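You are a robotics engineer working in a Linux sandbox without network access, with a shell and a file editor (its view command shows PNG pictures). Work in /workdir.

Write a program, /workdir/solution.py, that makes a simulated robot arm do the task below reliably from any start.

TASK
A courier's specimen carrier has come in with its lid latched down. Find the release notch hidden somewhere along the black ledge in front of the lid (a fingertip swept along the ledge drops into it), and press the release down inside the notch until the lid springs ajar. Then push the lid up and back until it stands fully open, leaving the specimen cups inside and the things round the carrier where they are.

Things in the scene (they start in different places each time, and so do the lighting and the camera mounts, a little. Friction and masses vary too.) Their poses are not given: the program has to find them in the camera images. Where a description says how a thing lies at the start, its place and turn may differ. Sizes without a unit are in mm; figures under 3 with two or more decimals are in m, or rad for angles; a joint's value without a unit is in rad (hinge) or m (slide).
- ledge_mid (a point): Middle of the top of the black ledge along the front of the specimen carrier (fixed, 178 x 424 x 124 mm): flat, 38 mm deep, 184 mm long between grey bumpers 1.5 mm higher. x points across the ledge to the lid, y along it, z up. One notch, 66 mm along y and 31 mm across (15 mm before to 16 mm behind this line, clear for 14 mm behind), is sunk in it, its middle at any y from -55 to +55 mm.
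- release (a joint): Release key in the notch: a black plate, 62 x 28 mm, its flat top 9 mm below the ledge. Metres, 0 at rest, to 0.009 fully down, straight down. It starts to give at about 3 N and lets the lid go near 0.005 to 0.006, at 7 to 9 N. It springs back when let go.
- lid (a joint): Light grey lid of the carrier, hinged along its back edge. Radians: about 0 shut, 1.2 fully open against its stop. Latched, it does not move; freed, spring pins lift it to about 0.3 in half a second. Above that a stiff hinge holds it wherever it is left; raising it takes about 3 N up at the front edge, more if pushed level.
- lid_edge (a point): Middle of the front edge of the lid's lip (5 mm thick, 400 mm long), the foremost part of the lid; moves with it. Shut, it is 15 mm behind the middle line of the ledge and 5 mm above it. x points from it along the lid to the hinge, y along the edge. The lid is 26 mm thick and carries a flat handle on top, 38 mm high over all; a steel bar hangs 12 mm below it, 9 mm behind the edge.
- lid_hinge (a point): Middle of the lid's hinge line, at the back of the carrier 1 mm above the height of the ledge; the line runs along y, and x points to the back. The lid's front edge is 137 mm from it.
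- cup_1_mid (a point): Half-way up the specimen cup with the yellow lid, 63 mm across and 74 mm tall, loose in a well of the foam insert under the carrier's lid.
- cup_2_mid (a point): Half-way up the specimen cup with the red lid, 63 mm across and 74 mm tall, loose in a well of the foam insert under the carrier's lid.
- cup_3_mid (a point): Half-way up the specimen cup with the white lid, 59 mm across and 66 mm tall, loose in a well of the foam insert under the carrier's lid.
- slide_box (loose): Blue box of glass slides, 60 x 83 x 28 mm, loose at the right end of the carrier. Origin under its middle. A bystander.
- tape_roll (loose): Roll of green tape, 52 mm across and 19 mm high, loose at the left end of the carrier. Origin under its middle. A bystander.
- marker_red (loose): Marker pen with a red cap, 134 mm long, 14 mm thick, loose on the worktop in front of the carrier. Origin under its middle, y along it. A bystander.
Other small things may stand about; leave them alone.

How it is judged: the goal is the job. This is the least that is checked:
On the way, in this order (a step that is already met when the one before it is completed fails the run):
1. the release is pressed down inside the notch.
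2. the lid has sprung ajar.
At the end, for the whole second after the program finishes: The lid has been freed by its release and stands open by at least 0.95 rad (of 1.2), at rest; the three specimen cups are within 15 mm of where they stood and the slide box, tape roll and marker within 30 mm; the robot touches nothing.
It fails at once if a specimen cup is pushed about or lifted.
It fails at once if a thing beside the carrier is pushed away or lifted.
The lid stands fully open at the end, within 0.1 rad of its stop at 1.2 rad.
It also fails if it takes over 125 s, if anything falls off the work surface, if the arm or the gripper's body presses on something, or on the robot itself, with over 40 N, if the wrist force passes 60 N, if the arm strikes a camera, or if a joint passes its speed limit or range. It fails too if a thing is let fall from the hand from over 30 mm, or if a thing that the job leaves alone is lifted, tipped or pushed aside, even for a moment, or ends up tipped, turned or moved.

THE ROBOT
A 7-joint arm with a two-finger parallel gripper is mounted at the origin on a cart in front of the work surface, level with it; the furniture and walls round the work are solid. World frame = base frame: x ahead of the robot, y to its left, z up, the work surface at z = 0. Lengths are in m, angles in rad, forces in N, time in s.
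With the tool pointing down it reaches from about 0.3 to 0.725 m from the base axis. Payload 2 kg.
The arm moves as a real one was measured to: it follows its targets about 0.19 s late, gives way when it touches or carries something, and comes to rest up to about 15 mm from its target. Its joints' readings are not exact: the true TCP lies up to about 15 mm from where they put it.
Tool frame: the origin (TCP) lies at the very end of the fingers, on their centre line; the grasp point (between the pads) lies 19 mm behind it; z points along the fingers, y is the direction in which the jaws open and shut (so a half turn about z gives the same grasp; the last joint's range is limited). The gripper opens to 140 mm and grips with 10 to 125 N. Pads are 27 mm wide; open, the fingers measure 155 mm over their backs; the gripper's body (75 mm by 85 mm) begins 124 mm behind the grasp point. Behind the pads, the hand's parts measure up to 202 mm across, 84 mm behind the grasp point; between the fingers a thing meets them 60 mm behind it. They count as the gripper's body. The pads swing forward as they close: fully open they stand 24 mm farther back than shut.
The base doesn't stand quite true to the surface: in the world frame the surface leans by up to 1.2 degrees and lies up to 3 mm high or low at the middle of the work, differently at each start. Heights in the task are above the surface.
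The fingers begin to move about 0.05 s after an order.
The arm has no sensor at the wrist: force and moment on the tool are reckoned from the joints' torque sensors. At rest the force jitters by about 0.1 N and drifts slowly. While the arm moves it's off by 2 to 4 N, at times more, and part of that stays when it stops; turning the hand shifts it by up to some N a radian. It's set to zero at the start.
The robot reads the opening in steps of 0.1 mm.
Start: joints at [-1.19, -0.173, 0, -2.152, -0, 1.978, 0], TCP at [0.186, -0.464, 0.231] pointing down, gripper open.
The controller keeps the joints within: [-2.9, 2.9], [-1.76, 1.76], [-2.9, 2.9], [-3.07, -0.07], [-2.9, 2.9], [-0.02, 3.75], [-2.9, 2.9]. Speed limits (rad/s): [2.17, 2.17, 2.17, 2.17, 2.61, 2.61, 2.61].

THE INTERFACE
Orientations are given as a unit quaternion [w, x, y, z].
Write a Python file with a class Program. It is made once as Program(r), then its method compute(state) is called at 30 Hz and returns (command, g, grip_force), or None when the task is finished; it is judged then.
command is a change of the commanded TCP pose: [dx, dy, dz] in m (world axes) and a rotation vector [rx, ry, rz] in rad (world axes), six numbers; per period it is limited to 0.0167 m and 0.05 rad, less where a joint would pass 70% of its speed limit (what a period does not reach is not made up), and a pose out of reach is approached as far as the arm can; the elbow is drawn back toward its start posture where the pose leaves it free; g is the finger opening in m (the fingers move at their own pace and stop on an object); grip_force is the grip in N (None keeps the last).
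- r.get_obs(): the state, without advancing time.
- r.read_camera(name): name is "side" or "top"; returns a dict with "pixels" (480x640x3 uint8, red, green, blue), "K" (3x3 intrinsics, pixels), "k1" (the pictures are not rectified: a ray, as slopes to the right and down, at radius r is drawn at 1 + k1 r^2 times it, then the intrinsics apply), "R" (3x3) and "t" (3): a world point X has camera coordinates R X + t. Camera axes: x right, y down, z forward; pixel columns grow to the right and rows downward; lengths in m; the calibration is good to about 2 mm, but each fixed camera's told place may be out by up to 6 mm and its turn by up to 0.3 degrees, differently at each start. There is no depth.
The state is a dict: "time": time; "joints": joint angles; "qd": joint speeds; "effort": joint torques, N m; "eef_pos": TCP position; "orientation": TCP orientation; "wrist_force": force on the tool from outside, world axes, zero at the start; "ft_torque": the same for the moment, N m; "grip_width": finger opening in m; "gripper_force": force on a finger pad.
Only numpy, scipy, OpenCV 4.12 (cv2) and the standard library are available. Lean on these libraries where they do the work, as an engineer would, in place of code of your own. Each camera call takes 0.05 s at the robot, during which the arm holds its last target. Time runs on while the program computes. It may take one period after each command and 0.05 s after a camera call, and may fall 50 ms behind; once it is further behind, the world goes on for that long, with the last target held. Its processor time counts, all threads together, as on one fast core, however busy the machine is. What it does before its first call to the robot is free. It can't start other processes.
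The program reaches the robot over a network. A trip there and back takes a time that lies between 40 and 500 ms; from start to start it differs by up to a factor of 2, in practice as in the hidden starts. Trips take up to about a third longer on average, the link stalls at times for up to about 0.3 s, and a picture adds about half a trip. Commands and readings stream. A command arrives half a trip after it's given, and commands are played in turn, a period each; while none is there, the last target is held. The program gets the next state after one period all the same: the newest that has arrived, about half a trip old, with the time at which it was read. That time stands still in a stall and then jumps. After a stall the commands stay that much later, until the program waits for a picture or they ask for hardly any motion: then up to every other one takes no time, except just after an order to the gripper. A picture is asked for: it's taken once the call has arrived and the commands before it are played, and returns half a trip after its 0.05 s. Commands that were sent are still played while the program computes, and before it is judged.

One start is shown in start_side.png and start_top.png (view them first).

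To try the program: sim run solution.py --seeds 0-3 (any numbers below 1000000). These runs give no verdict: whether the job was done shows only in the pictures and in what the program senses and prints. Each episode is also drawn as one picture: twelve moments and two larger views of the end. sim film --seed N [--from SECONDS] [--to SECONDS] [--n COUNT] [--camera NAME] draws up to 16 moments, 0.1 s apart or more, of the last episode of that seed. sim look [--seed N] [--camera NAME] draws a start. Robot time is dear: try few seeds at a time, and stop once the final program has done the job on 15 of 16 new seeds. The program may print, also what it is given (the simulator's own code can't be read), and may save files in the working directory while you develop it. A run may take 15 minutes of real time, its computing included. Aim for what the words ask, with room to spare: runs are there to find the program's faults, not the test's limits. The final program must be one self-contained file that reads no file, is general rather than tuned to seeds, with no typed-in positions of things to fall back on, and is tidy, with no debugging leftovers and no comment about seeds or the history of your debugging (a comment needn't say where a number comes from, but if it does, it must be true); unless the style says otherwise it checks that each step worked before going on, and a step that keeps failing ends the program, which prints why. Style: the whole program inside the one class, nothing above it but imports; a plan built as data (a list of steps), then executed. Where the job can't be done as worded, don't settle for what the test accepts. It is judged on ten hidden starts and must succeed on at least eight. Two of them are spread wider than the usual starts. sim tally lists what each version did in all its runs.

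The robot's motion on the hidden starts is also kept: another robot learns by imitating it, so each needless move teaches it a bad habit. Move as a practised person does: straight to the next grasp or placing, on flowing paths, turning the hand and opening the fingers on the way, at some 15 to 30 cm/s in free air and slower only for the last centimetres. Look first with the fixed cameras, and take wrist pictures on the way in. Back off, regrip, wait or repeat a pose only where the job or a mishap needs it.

View /workdir/start_side.png

View /workdir/start_top.png

```bash
cd /workdir; ls -la; sim --help; sim run --help; sim look --help; sim film --help; nproc; python -V
```

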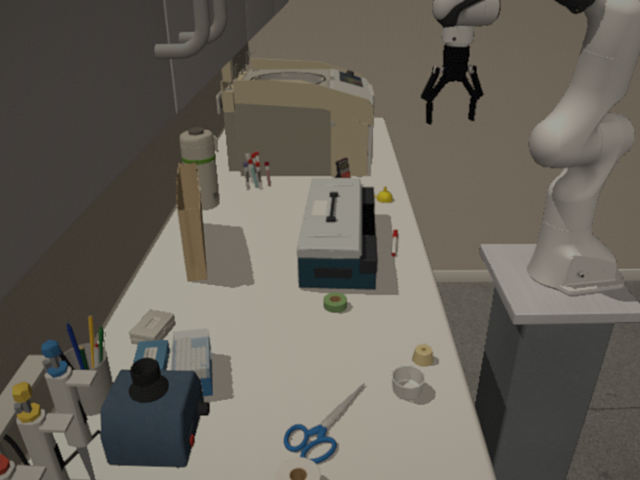

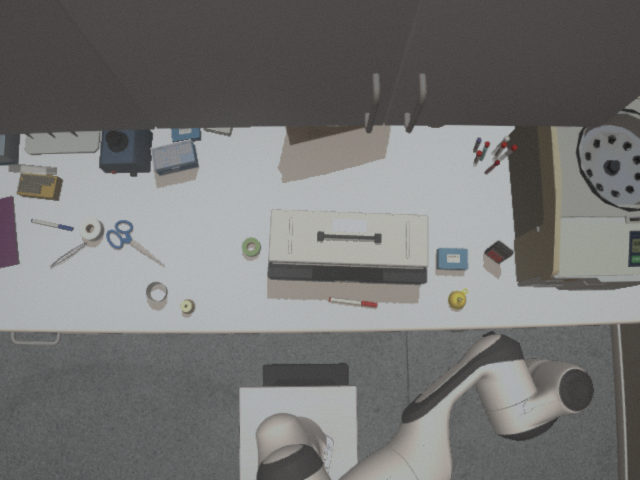

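```text
total 788
drwxr-xr-x  3 agent agent   4096 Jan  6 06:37 .
drwxr-xr-x 23 root  root    4096 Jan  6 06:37 ..
drwxr-xr-x  2 agent agent   4096 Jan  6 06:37 pics
-rw-r--r--  1 agent agent 361717 Jan  1  1970 start_side.png
-rw-r--r--  1 agent agent 428133 Jan  1  1970 start_top.png
usage: sim [-h] {run,look,film,tally} ...

positional arguments:
  {run,look,film,tally}

options:
  -h, --help            show this help message and exit
usage: sim run [-h] [--seeds SEEDS] [--film] program

positional arguments:
  program

options:
  -h, --help     show this help message and exit
  --seeds SEEDS
  --film
usage: sim look [-h] [--seed SEED] [--camera CAMERA]

options:
  -h, --help       show this help message and exit
  --seed SEED
  --camera CAMERA
usage: sim film [-h] [--seed SEED] [--from START] [--to STOP] [--n N]
                [--camera CAMERA]

options:
  -h, --help       show this help message and exit
  --seed SEED
  --from START
  --to STOP
  --n N
  --camera CAMERA
4
Python 3.13.15
```

```bash
cd /workdir; for s in 1 2 3; do sim look --seed $s; done; ls pics; python -c "
import cv2,numpy as np
a=cv2.imread('start_top.png')[190:320,240:460];b=cv2.imread('start_side.png')[160:310,270:420]
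g=lambda x:(255*(x/255.)**0.55).astype('uint8')
cv2.imwrite('z1.png',cv2.resize(g(a),None,fx=6,fy=6,interpolation=cv2.INTER_CUBIC));cv2.imwrite('z2.png',cv2.resize(g(b),None,fx=6,fy=6,interpolation=cv2.INTER_CUBIC))"
```

View /workdir/z1.png

View /workdir/z2.png

```text
picture: /workdir/pics/look_1.png
picture: /workdir/pics/look_2.png
picture: /workdir/pics/look_3.png
look_1.png
look_2.png
look_3.png
```

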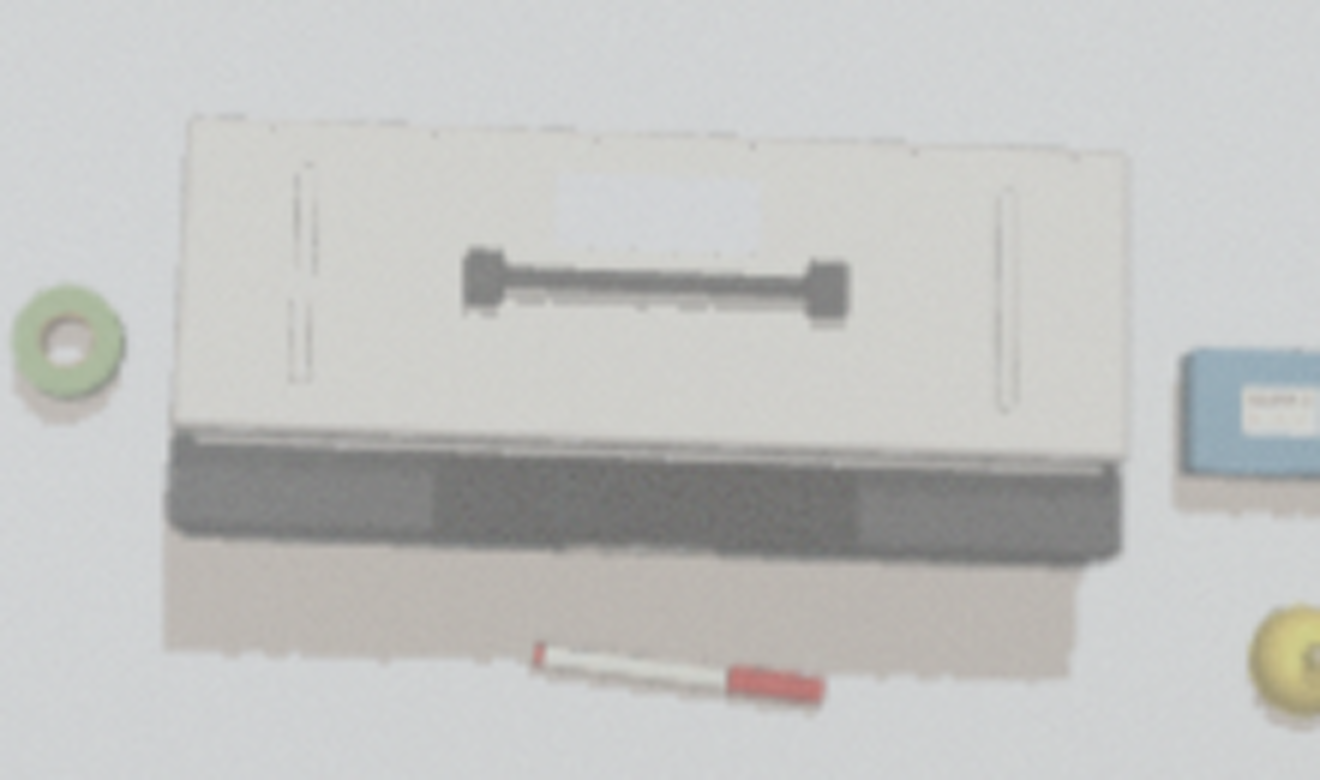

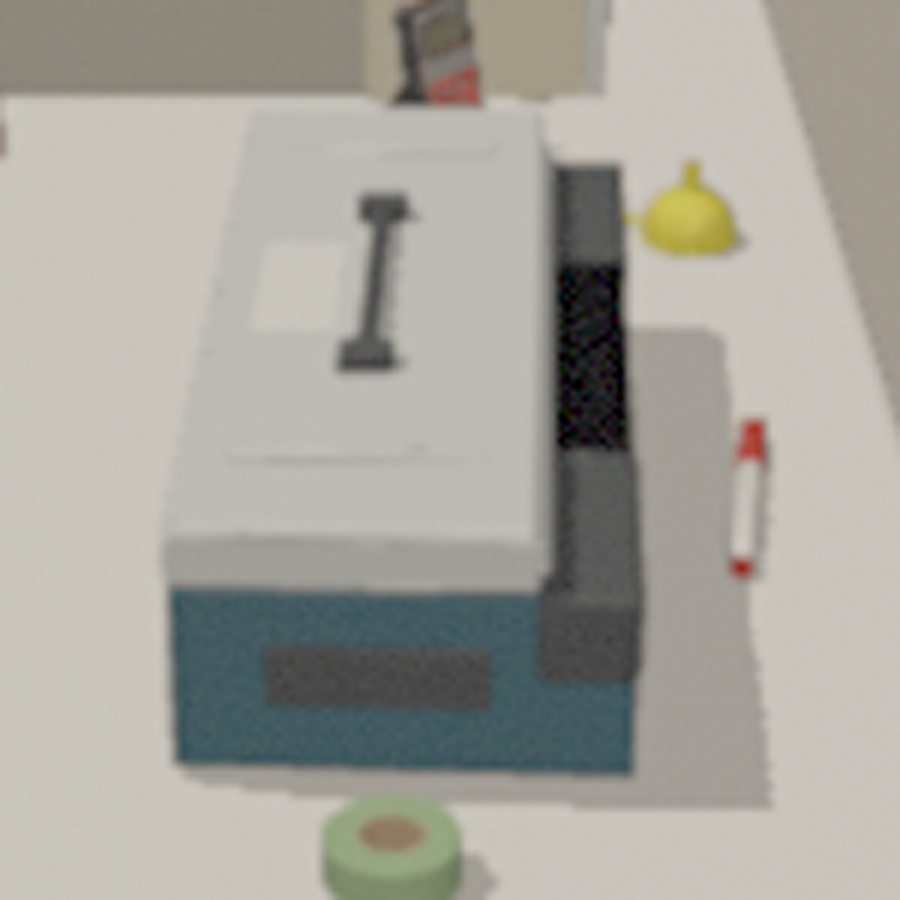

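View /workdir/pics/look_1.png

View /workdir/pics/look_2.png

View /workdir/pics/look_3.png

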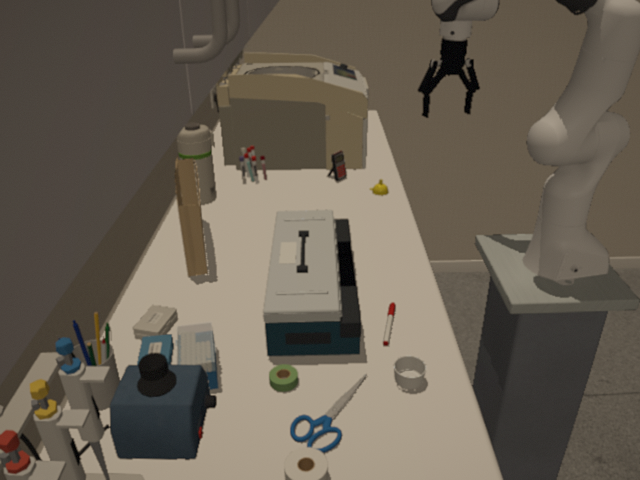

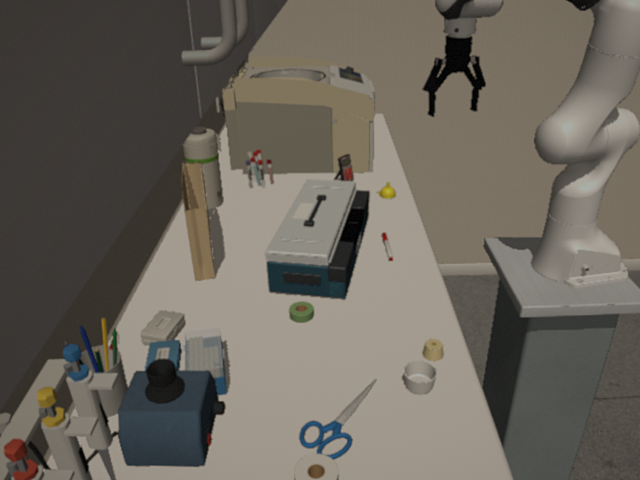

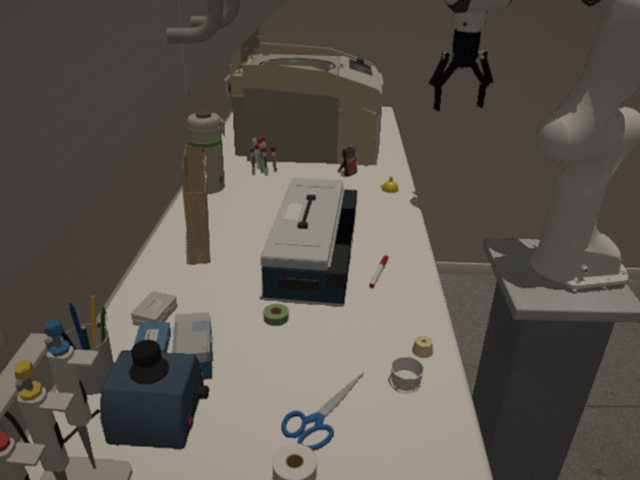

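```bash
cd /workdir; mkdir -p data; cat > cap.py <<'E'
import numpy as np, pickle, os, time
class Program:
    def __init__(s,r):
        s.r=r
    def compute(s,st):
        d={n:s.r.read_camera(n) for n in('top','side')}
        d['st']=st
        n=len([f for f in os.listdir('data') if f.startswith('c')])
        h=int(abs(d['top']['t'][0])*1e7)%100000
        pickle.dump(d,open(f'data/c{h}.pkl','wb'))
        print(h,st, s.r.get_obs()['time'])
        for n in('top','side'): print(d[n]['K'],d[n]['k1'],-d[n]['R'].T@d[n]['t'],d[n]['R'])
        return None
E
sim run cap.py --seeds 0-7 | cut -c1-400 | head -150; ls data pics
```

```text
seed 0: ran (2.38 s)
  peaks (forces smoothed over 0.04 s; joint_speed as a share of its limit): {'wrist_N': 0.07, 'joint_speed': 0.0}
  printed:
    65325 {'time': 0.0, 'joints': array([-1.19000984e+00, -1.74235697e-01,  3.97081530e-04, -2.15080045e+00,
           -4.70556647e-06,  1.97854713e+00,  1.88928220e-05]), 'qd': array([-1.11120186e-03, -9.06342433e-04, -1.29805578e-03, -3.40269841e-04,
            5.54111944e-04,  1.92758204e-03, -3.23923222e-05]), 'effort': array([-1.72699292e-01, -2.52420300e+01, -3.36158070e-01,  2.36827522e+01,
            6.51293399e-01,  2.49857073e+00, -1.07535374e-02]), 'eef_pos': array([ 0.18620368, -0.46462694,  0.23205309]), 'orientation': array([ 5.85699821e-04,  8.28250165e-01, -5.60357636e-01,  8.00461725e-04]), 'wrist_force': array([0., 0., 0.]), 'ft_torque': array([-0.00139752, -0.00090397, -0.0021021 ]), 'gripper_force': 0.0, 'grip_width': 0.14003900000000002} 0.9333
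    [[550.18108273   0.         323.52636541]
     [  0.         550.18108273 229.39198757]
     [  0.           0.           1.        ]] -0.1376078197294665 [ 0.31434717 -0.05954374  1.54087259] [[ 0.00259787 -0.99995637 -0.00897233]
     [-0.98516634 -0.00101974 -0.17159905]
     [ 0.17158241  0.00928503 -0.98512601]]
    [[548.0547053    0.         327.82047127]
     [  0.         548.0547053  226.81328522]
     [  0.           0.           1.        ]] -0.09571136829359472 [0.54495045 1.11194815 0.68849993] [[-0.99993481  0.00194523 -0.01125142]
     [ 0.0109063   0.45448166 -0.89068933]
     [ 0.00338097 -0.89075397 -0.45447324]]
seed 1: ran (2.58 s)
  peaks (forces smoothed over 0.04 s; joint_speed as a share of its limit): {'wrist_N': 0.06, 'joint_speed': 0.0}
  printed:
    12754 {'time': 0.0, 'joints': array([-1.18999805e+00, -1.74229450e-01,  3.45302388e-04, -2.15081159e+00,
            1.18925787e-06,  1.97857760e+00, -4.99275769e-06]), 'qd': array([-0.00093544, -0.00020032,  0.00143184,  0.00106066,  0.00097973,
            0.00119379,  0.0003561 ]), 'effort': array([ 3.50522127e-01, -2.53646707e+01,  2.80817242e-01,  2.36849488e+01,
            6.94793140e-01,  2.49497360e+00, -1.33850228e-02]), 'eef_pos': array([ 0.18618984, -0.4646382 ,  0.23204738]), 'orientation': array([ 5.83431889e-04,  8.28245211e-01, -5.60364948e-01,  8.09895524e-04]), 'wrist_force': array([0., 0., 0.]), 'ft_torque': array([ 0.00207437, -0.00474607,  0.00140417]), 'gripper_force': 0.0, 'grip_width': 0.14003900000000002} 1.0667
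    [[550.18108273   0.         323.52636541]
     [  0.         550.18108273 229.39198757]
     [  0.           0.           1.        ]] -0.1376078197294665 [ 0.33901663 -0.0514009   1.53721548] [[-0.01904807 -0.99981006  0.00412557]
     [-0.99080423  0.01832333 -0.13405683]
     [ 0.13395577 -0.00664116 -0.99096506]]
    [[548.0547053    0.         327.82047127]
     [  0.         548.0547053  226.81328522]
     [  0.           0.           1.        ]] -0.09571136829359472 [0.57381506 1.12529409 0.69431853] [[-9.99804079e-01  1.73120133e-02  9.59680658e-03]
     [-5.71598698e-04  4.59379318e-01 -8.88240010e-01]
     [-1.97857973e-02 -8.88071470e-01 -4.59279420e-01]]
seed 2: ran (2.16 s)
  peaks (forces smoothed over 0.04 s; joint_speed as a share of its limit): {'wrist_N': 0.07, 'joint_speed': 0.0}
  printed:
    273 {'time': 0.0, 'joints': array([-1.18998178e+00, -1.74223122e-01,  4.22744890e-04, -2.15080175e+00,
           -1.51919404e-05,  1.97858906e+00,  2.98086114e-06]), 'qd': array([ 6.22567605e-04,  1.01339508e-04,  6.25251052e-04, -6.36985791e-04,
            6.76572350e-04, -3.89809997e-07,  1.81996064e-05]), 'effort': array([ -0.29848265, -25.20669799,  -0.51151298,  23.68769108,
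             0.65455666,   2.50342815,  -0.04052352]), 'eef_pos': array([ 0.18623003, -0.46463025,  0.23204989]), 'orientation': array([ 5.99370091e-04,  8.28270717e-01, -5.60327232e-01,  8.08143147e-04]), 'wrist_force': array([0., 0., 0.]), 'ft_torque': array([ 0.00052242,  0.00272552, -0.00148442]), 'gripper_force': 0.0, 'grip_width': 0.14003900000000002} 0.725
    [[550.18108273   0.         323.52636541]
     [  0.         550.18108273 229.39198757]
     [  0.           0.           1.        ]] -0.1376078197294665 [ 0.29436539 -0.08227666  1.56073058] [[-0.02901773 -0.9993463  -0.02156277]
     [-0.9847144   0.03228593 -0.17115831]
     [ 0.1717426   0.01626654 -0.98500755]]
    [[548.0547053    0.         327.82047127]
     [  0.         548.0547053  226.81328522]
     [  0.           0.           1.        ]] -0.09571136829359472 [0.56491921 1.10978283 0.70675006] [[-0.99966143  0.00659984 -0.02516863]
     [ 0.0253038   0.4719086  -0.88128428]
     [ 0.00606096 -0.88162277 -0.47191583]]
seed 3: ran (2.11 s)
  peaks (forces smoothed over 0.04 s; joint_speed as a share of its limit): {'wrist_N': 0.06, 'joint_speed': 0.0}
  printed:
    10720 {'time': 0.0, 'joints': array([-1.18999248e+00, -1.74233795e-01,  5.04061443e-04, -2.15079884e+00,
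            1.40057596e-05,  1.97857233e+00,  6.77360804e-06]), 'qd': array([ 0.00015534,  0.00085606, -0.00035578, -0.00030593,  0.00020419,
           -0.00030367, -0.00010421]), 'effort': array([-5.80338285e-01, -2.55834542e+01, -8.65856732e-01,  2.35822467e+01,
            6.37064559e-01,  2.48737247e+00, -2.46466147e-03]), 'eef_pos': array([ 0.18626742, -0.46461144,  0.23205513]), 'orientation': array([ 5.93193917e-04,  8.28285864e-01, -5.60304845e-01,  8.10424453e-04]), 'wrist_force': array([0., 0., 0.]), 'ft_torque': array([-0.00138059, -0.00191926, -0.00293489]), 'gripper_force': 0.0, 'grip_width': 0.14003900000000002} 0.6917
    [[550.18108273   0.         323.52636541]
     [  0.         550.18108273 229.39198757]
     [  0.           0.           1.        ]] -0.1376078197294665 [ 0.28426342 -0.06997981  1.54978714] [[-0.01222322 -0.99987576 -0.0099526 ]
     [-0.9842758   0.01378538 -0.17609971]
     [ 0.17621503  0.0076436  -0.98432202]]
    [[548.0547053    0.         327.82047127]
     [  0.         548.0547053  226.81328522]
     [  0.           0.           1.        ]] -0.09571136829359472 [0.53064517 1.11305398 0.69172079] [[-0.99964663 -0.02628171  0.00398478]
     [-0.01583933  0.46853765 -0.88330153]
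     [ 0.02134765 -0.88305252 -0.46878837]]
seed 4: ran (2.21 s)
  peaks (forces smoothed over 0.04 s; joint_speed as a share of its limit): {'wrist_N': 0.06, 'joint_speed': 0.0}
  printed:
    85516 {'time': 0.0, 'joints': array([-1.18999501e+00, -1.74231918e-01,  3.45616320e-04, -2.15079152e+00,
            3.66542741e-06,  1.97857034e+00, -1.94418344e-05]), 'qd': array([-2.90765126e-04, -5.92396341e-04, -3.81671946e-04,  3.83583444e-05,
            5.50321537e-04, -6.80706987e-05, -1.44711898e-04]), 'effort': array([  0.26872435, -25.53176641,   0.13982046,  23.63472112,
             0.65894956,   2.51388277,  -0.05038521]), 'eef_pos': array([ 0.18619438, -0.46464312,  0.23205749]), 'orientation': array([ 5.86796822e-04,  8.28249917e-01, -5.60357978e-01,  8.16838872e-04]), 'wrist_force': array([0., 0., 0.]), 'ft_torque': array([ 0.00545131, -0.00391536,  0.00585408]), 'gripper_force': 0.0, 'grip_width': 0.14003900000000002} 0.7833
    [[550.18108273   0.         323.52636541]
     [  0.         550.18108273 229.39198757]
     [  0.           0.           1.        ]] -0.1376078197294665 [ 0.33378348 -0.04946887  1.53580795] [[-0.03251023 -0.99945036  0.00648603]
     [-0.98630509  0.03103142 -0.16198556]
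     [ 0.16169526 -0.01166339 -0.98677181]]
    [[548.0547053    0.         327.82047127]
     [  0.         548.0547053  226.81328522]
     [  0.           0.           1.        ]] -0.09571136829359472 [0.55950436 1.12826088 0.69531255] [[-0.99893237 -0.02756755  0.03706944]
     [-0.045477    0.44575745 -0.89399784]
     [ 0.00812135 -0.89472919 -0.44653524]]
seed 5: ran (2.58 s)
  peaks (forces smoothed over 0.04 s; joint_speed as a share of its limit): {'wrist_N': 0.06, 'joint_speed': 0.0}
  printed:
    95724 {'time': 0.0, 'joints': array([-1.18999237e+00, -1.74232738e-01,  3.98905882e-04, -2.15082332e+00,
            2.89929860e-06,  1.97855875e+00, -2.30762686e-05]), 'qd': array([-0.00053605, -0.00141929,  0.00020683, -0.00041088,  0.00050166,
           -0.00093526, -0.00056298]), 'effort': array([-2.17915183e-01, -2.51053157e+01, -4.10826800e-01,  2.36732200e+01,
            6.39573056e-01,  2.50707010e+00,  1.41079269e-03]), 'eef_pos': array([ 0.1862124 , -0.464617  ,  0.23204179]), 'orientation': array([ 5.78964441e-04,  8.28266483e-01, -5.60333529e-01,  7.96437048e-04]), 'wrist_force': array([0., 0., 0.]), 'ft_torque': array([-0.0004607 ,  0.00123314,  0.00197674]), 'gripper_force': 0.0, 'grip_width': 0.14003900000000002} 1.1
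    [[550.18108273   0.         323.52636541]
     [  0.         550.18108273 229.39198757]
     [  0.           0.           1.        ]] -0.1376078197294665 [ 0.29078035 -0.08149658  1.55923884] [[-0.01965517 -0.99966581 -0.01679124]
     [-0.98384452  0.02232768 -0.17762726]
     [ 0.17794281  0.01302868 -0.98395458]]
    [[548.0547053    0.         327.82047127]
     [  0.         548.0547053  226.81328522]
     [  0.           0.           1.        ]] -0.09571136829359472 [0.57351039 1.1024582  0.70101927] [[-0.99941814  0.02886949 -0.0181642 ]
     [ 0.02976158  0.47795296 -0.87788109]
     [-0.01666234 -0.87791088 -0.47853406]]
seed 6: ran (2.07 s)
  peaks (forces smoothed over 0.04 s; joint_speed as a share of its limit): {'wrist_N': 0.06, 'joint_speed': 0.0}
  printed:
    1441 {'time': 0.0, 'joints': array([-1.19001077e+00, -1.74241342e-01,  3.41442424e-04, -2.15080831e+00,
           -1.65357698e-05,  1.97858585e+00, -2.30772308e-06]), 'qd': array([ 6.68838288e-05, -7.50236665e-04, -4.29264988e-04,  2.01675274e-04,
           -2.02668324e-04, -1.68394326e-04,  3.35860419e-04]), 'effort': array([  0.27676069, -25.26970391,   0.14922323,  23.67601923,
             0.6431808 ,   2.50910129,  -0.03284854]), 'eef_pos': array([ 0.18617955, -0.46464824,  0.23205562]), 'orientation': array([ 5.96461767e-04,  8.28241786e-01, -5.60369988e-01,  8.15210159e-04]), 'wrist_force': array([0., 0., 0.]), 'ft_torque': array([0.00239827, 0.00087276, 0.00111233]), 'gripper_force': 0.0, 'grip_width': 0.14003900000000002} 0.6583
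    [[550.18108273   0.         323.52636541]
     [  0.         550.18108273 229.39198757]
     [  0.           0.           1.        ]] -0.1376078197294665 [ 0.32027428 -0.07885517  1.56692919] [[ 0.02359859 -0.99971357 -0.00398644]
     [-0.98825609 -0.02272558 -0.15110741]
     [ 0.15097353  0.00750555 -0.98850931]]
    [[548.0547053    0.         327.82047127]
     [  0.         548.0547053  226.81328522]
     [  0.           0.           1.        ]] -0.09571136829359472 [0.55755794 1.11204196 0.70350737] [[-0.9999046  -0.00340126  0.01338765]
     [-0.01339249  0.47603293 -0.87932547]
     [-0.00338215 -0.87942088 -0.47603307]]
seed 7: ran (2.42 s)
  peaks (forces smoothed over 0.04 s; joint_speed as a share of its limit): {'wrist_N': 0.1, 'joint_speed': 0.0}
  printed:
    24785 {'time': 0.0, 'joints': array([-1.19000651e+00, -1.74221748e-01,  4.69666403e-04, -2.15082573e+00,
           -7.20214593e-08,  1.97856105e+00, -2.83135761e-06]), 'qd': array([ 8.39944087e-05,  1.81414871e-06,  6.23720918e-04, -1.49836956e-04,
            4.73499568e-04,  1.69567798e-03, -1.66372747e-04]), 'effort': array([-4.09968005e-01, -2.52242031e+01, -7.28699949e-01,  2.37175994e+01,
            6.32188512e-01,  2.47134693e+00, -6.44961502e-03]), 'eef_pos': array([ 0.18623577, -0.4646062 ,  0.23203535]), 'orientation': array([ 5.82033116e-04,  8.28276713e-01, -5.60318417e-01,  7.87663258e-04]), 'wrist_force': array([0., 0., 0.]), 'ft_torque': array([-0.0029275 ,  0.00196051,  0.00531113]), 'gripper_force': 0.0, 'grip_width': 0.14003900000000002} 0.9583
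    [[550.18108273   0.         323.52636541]
     [  0.         550.18108273 229.39198757]
     [  0.           0.           1.        ]] -0.1376078197294665 [ 0.30057271 -0.06900207  1.52936936] [[-0.01569839 -0.99986238  0.00536465]
     [-0.98582376  0.01458115 -0.16714937]
     [ 0.16704814 -0.00791258 -0.98591699]]
    [[548.0547053    0.         327.82047127]
     [  0.         548.0547053  226.81328522]
     [  0.           0.           1.        ]] -0.09571136829359472 [0.54016524 1.08952227 0.68700999] [[-0.99979903 -0.01722502  0.01025706]
     [-0.01702168  0.45907586 -0.88823399]
     [ 0.01059108 -0.88823007 -0.45927679]]
8 run
data:
c10720.pkl
c12754.pkl
c1441.pkl
c24785.pkl
c273.pkl
c65325.pkl
c85516.pkl
c95724.pkl

pics:
look_1.png
look_2.png
look_3.png
```

```bash
cd /workdir; i=0; for h in 65325 12754 273 10720 85516 95724 1441 24785; do mv data/c$h.pkl data/s$i.pkl; i=$((i+1)); done
cat > v.py <<'E'
import pickle,cv2,numpy as np
g=lambda x:(255*(x/255.)**0.7).astype('uint8')
T=[];S=[]
for i in range(8):
    d=pickle.load(open(f'data/s{i}.pkl','rb'))
    T.append(cv2.resize(g(d['top']['pixels'][150:330,180:480,::-1]),None,fx=2,fy=2,interpolation=cv2.INTER_CUBIC))
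    S.append(cv2.resize(g(d['side']['pixels'][150:370,230:430,::-1]),None,fx=2,fy=2,interpolation=cv2.INTER_CUBIC))
cv2.imwrite('z1.png',np.vstack([np.hstack(T[i:i+2]) for i in range(0,8,2)]))
cv2.imwrite('z2.png',np.vstack([np.hstack(S[i:i+4]) for i in range(0,8,4)]))
E
python v.py
```

View /workdir/z1.png

View /workdir/z2.png

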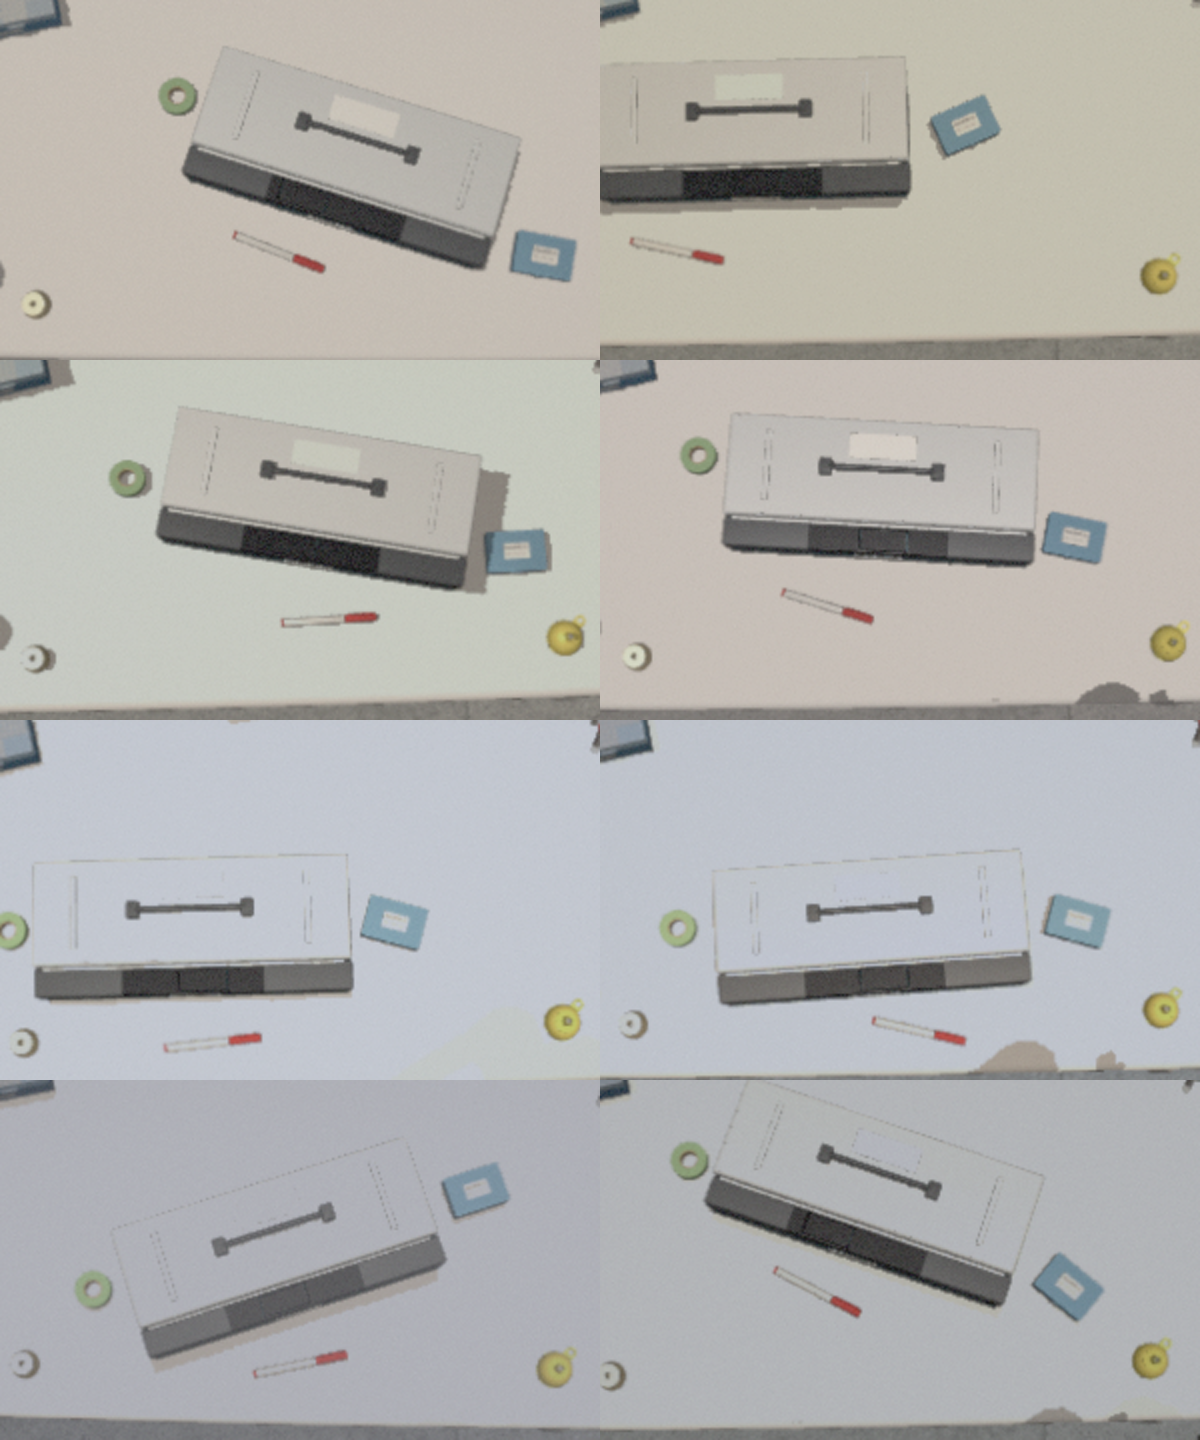

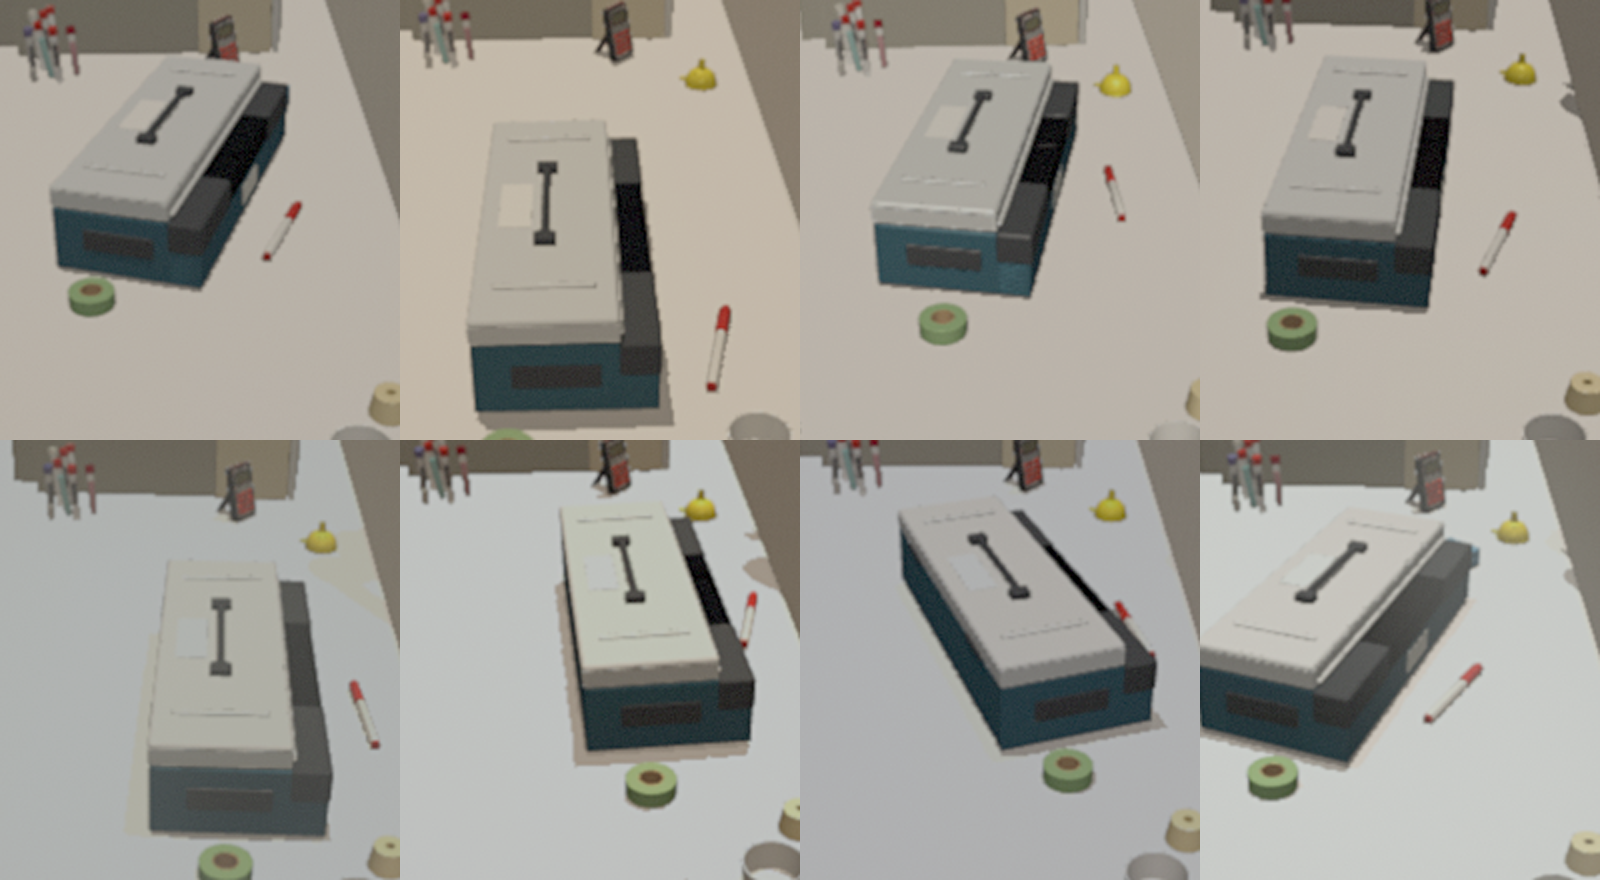

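```bash
cd /workdir; cat > g.py <<'E'
import pickle,cv2,numpy as np
from scipy.optimize import least_squares
from scipy import ndimage as ni
def proj(c,X):
    Y=np.asarray(X)@c['R'].T+c['t'];u=Y[...,:2]/Y[...,2:];u=u*(1+c['k1']*(u**2).sum(-1,keepdims=True))
    return u@c['K'][:2,:2].T+c['K'][:2,2]
def back(c,p,z):
    u=cv2.undistortPoints(np.array(p,float).reshape(-1,1,2),c['K'],np.array([c['k1'],0,0,0]))[:,0]
    d=np.c_[u,np.ones(len(u))]@c['R'];o=-c['R'].T@c['t']
    return o+d*((z-o[2])/d[:,2:])
def load(i): return pickle.load(open(f'data/s{i}.pkl','rb'))
if __name__=='__main__':
    T=[[(303,121),(412,155)],[(692,111),(805,108)],[(268,469),(379,487)],[(825,466),(937,472)],[(132,909),(247,907)],[(813,912),(926,905)],[(220,1246),(327,1212)],[(825,1154),(933,1190)]]
    S=[[(147,137),(184,91)],[(544,237),(547,167)],[(958,146),(983,95)],[(1346,150),(1362,95)],[(221,668),(221,604)],[(635,596),(621,541)],[(1019,592),(978,538)],[(1306,596),(1358,547)]]
    out=[]
    for i in range(8):
        d=load(i);P=[]
        for a,b in zip(T[i],S[i]):
            a=(np.array(a)%[600,360]+.5)/2-.5+[180,150];b=(np.array(b)%[400,440]+.5)/2-.5+[230,150]
            r=least_squares(lambda X:np.r_[proj(d['top'],X)-a,proj(d['side'],X)-b],[.5,0,.1]);P.append(r.x);print(i,r.x.round(4),r.fun.round(1))
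        m=(P[0]+P[1])/2;e=P[0]-P[1];yaw=np.arctan2(-e[0],e[1]);print('  ',m.round(3),np.linalg.norm(e),np.degrees(yaw))
        out.append(np.r_[m,yaw])
    np.save('data/h.npy',out)
E
python g.py; python -c "
import cv2,numpy as np
from g import *
d=load(3);a=d['side']['pixels'][0:130,410:520,::-1]
b=load(0)['side']['pixels'][170:310,250:390,::-1]
g=lambda x:(255*(x/255.)**0.55).astype('uint8')
cv2.imwrite('z1.png',np.hstack([cv2.resize(g(a),(770,910),interpolation=cv2.INTER_CUBIC),cv2.resize(g(b),(910,910),interpolation=cv2.INTER_CUBIC)]))"
```

View /workdir/z1.png

```text
0 [ 0.611  -0.0663  0.1118] [-0.1  1.4 -1.3 -0.2]
0 [ 0.5673 -0.2106  0.1077] [-0.1  0.9 -0.9 -0.2]
   [ 0.589 -0.138  0.11 ] 0.1508392583181154 -16.82473264413254
1 [0.6024 0.1944 0.1197] [ 0.1 -1.1  0.9  0.2]
1 [0.6028 0.0458 0.1195] [ 0.  -0.9  0.7  0.1]
   [0.603 0.12  0.12 ] 0.14868882411054574 0.14665486940690345
2 [ 0.6176 -0.0338  0.1068] [-0.   0.1 -0.1 -0. ]
2 [ 0.5888 -0.183   0.1024] [-0.  0. -0. -0.]
   [ 0.603 -0.108  0.105] 0.15202198880079615 -10.93122352315765
3 [0.6137 0.0238 0.1178] [-0.   0.1 -0.1 -0. ]
3 [ 0.6037 -0.1256  0.1168] [-0.   0.1 -0.1 -0. ]
   [ 0.609 -0.051  0.117] 0.14969122198731125 -3.8376805202441027
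4 [0.5371 0.1376 0.1156] [ 0.1 -1.3  1.   0.2]
4 [ 0.5366 -0.0126  0.1138] [ 0.1 -1.8  1.6  0.3]
   [0.537 0.062 0.115] 0.15024210015630868 -0.19369298390685408
5 [0.5101 0.0374 0.1166] [ 0.  -0.1  0.1  0. ]
5 [ 0.5176 -0.1129  0.1118] [ 0.  -0.4  0.3  0.1]
   [ 0.514 -0.038  0.114] 0.15062157771019755 2.881979191746452
6 [0.5288 0.0221 0.1169] [-0.1  0.7 -0.6 -0.1]
6 [ 0.5781 -0.1196  0.1162] [-0.1  0.7 -0.7 -0.1]
   [ 0.553 -0.049  0.117] 0.15005624153286398 19.150882499500273
7 [6.544e-01 3.000e-04 1.196e-01] [-0.   0.1 -0.1 -0. ]
7 [ 0.6037 -0.141   0.1157] [-0.   0.4 -0.4 -0.1]
   [ 0.629 -0.07   0.118] 0.15024126595737822 -19.740981659458285
```

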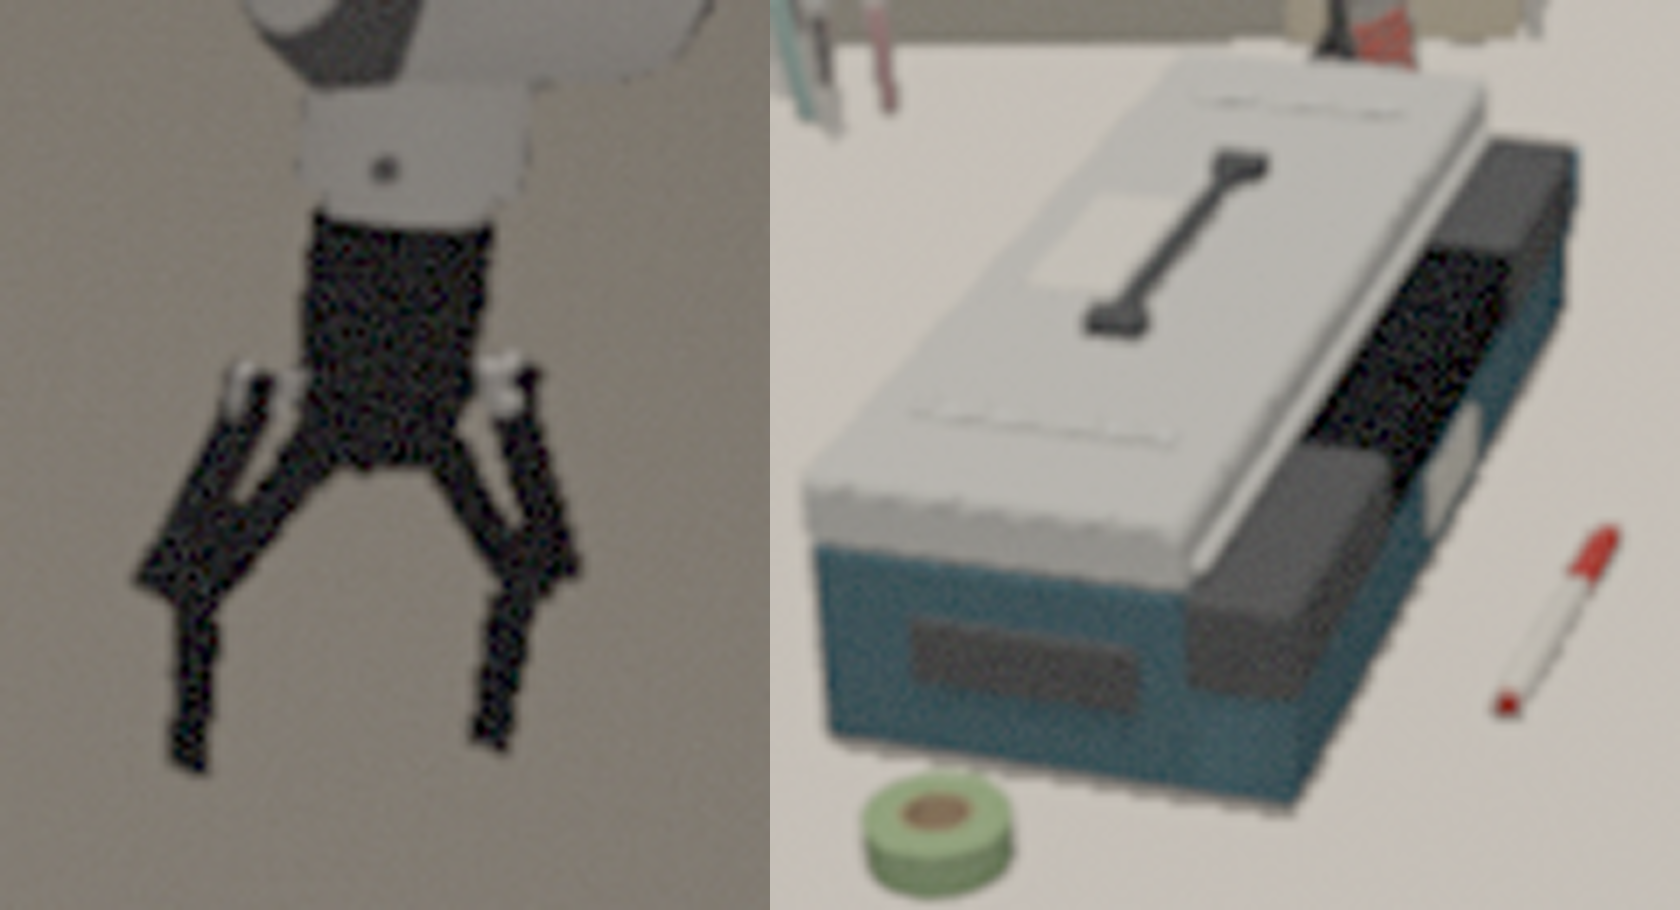

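```bash
cd /workdir; cat > v2.py <<'E'
from g import *
H=np.load('data/h.npy')
def rect(c,h,z,xs,ys):
    X,Y=np.meshgrid(xs,ys,indexing='ij');cs,sn=np.cos(h[3]),np.sin(h[3])
    P=np.stack([h[0]+cs*X-sn*Y,h[1]+sn*X+cs*Y,0*X+z],-1);p=proj(c,P).astype('f4')
    return cv2.remap(c['pixels'],p[...,0],p[...,1],cv2.INTER_CUBIC)
xs=np.arange(.1,-.15,-.0005);ys=np.arange(.25,-.25,-.0005)
A=[];B=[]
for i in range(8):
    d=load(i);h=H[i]
    # refit handle xy in top only at the nominal height
    xy=back(d['top'],proj(d['top'],h[:3]),.121)[0]
    a=rect(d['top'],np.r_[xy,h[3]],.085,xs,ys);A.append(a)
    pr=a[:,400:600].mean((1,2));pb=np.r_[a[:,130:250],a[:,750:870]].reshape(2,len(xs),-1).mean((0,2))
    print(i,h.round(3),pr[310:440:4].round().astype(int));
g=lambda x:(255*(x/255.)**0.6).astype('uint8')
im=g(np.mean(A,0))[...,::-1].copy()
for x in range(0,500,20): cv2.line(im,(0,x),(20,x),(0,0,255));cv2.putText(im,str(int(round(xs[x]*1000))),(22,x+4),0,.35,(0,0,255))
for y in range(0,1000,40): cv2.line(im,(y,480),(y,500),(0,0,255));cv2.putText(im,str(int(round(ys[y]*1000))),(y-10,475),0,.35,(0,0,255))
cv2.imwrite('z1.png',np.vstack([im,g(A[3])[...,::-1],g(A[4])[...,::-1]]))
E
python v2.py
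```

View /workdir/z1.png

```text
0 [ 0.589 -0.138  0.11  -0.294] [158 156 146 125 105 117 141 110  54  27  24  26  26  27  28  27  28  28
  28  29  28  29  28  26  25  19  27  50  74  97 137 164 167]
1 [0.603 0.12  0.12  0.003] [154 154 154 154 151 138 112  87  88 105  79  36  17  17  19  20  20  20
  20  21  20  21  20  20  20  19  18  18  17  27  47  65  79]
2 [ 0.603 -0.108  0.105 -0.191] [161 161 161 156 141 115 102 129 134  82  35  17  18  21  21  21  21  21
  21  23  23  22  22  21  19  18  17  19  33  57  78 111 158]
3 [ 0.609 -0.051  0.117 -0.067] [173 172 170 155 130 107 118 148 116  59  37  38  41  42  42  43  44  44
  44  45  46  46  47  44  39  37  26  26  45  68  91 134 167]
4 [ 0.537  0.062  0.115 -0.003] [182 182 182 182 182 181 177 161 134 130 152 119  58  35  33  34  36  35
  35  36  36  36  36  36  37  37  34  29  30  40  67 102 133]
5 [ 0.514 -0.038  0.114  0.05 ] [178 179 178 178 173 157 129 127 151 116  59  40  41  42  42  42  42  43
  43  43  44  45  45  45  42  38  37  39  67 110 152 175 178]
6 [ 0.553 -0.049  0.117  0.334] [154 154 153 151 138 110 100 116 104  67  55  57  59  59  59  59  60  60
  59  59  59  59  59  58  55  55  53  58  74  95 120 131 131]
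7 [ 0.629 -0.07   0.118 -0.345] [157 157 153 139 110  88 109 131  90  42  27  30  32  31  32  33  32  33
  33  33  33  33  34  32  29  27  18  21  38  52  70 109 143]
```

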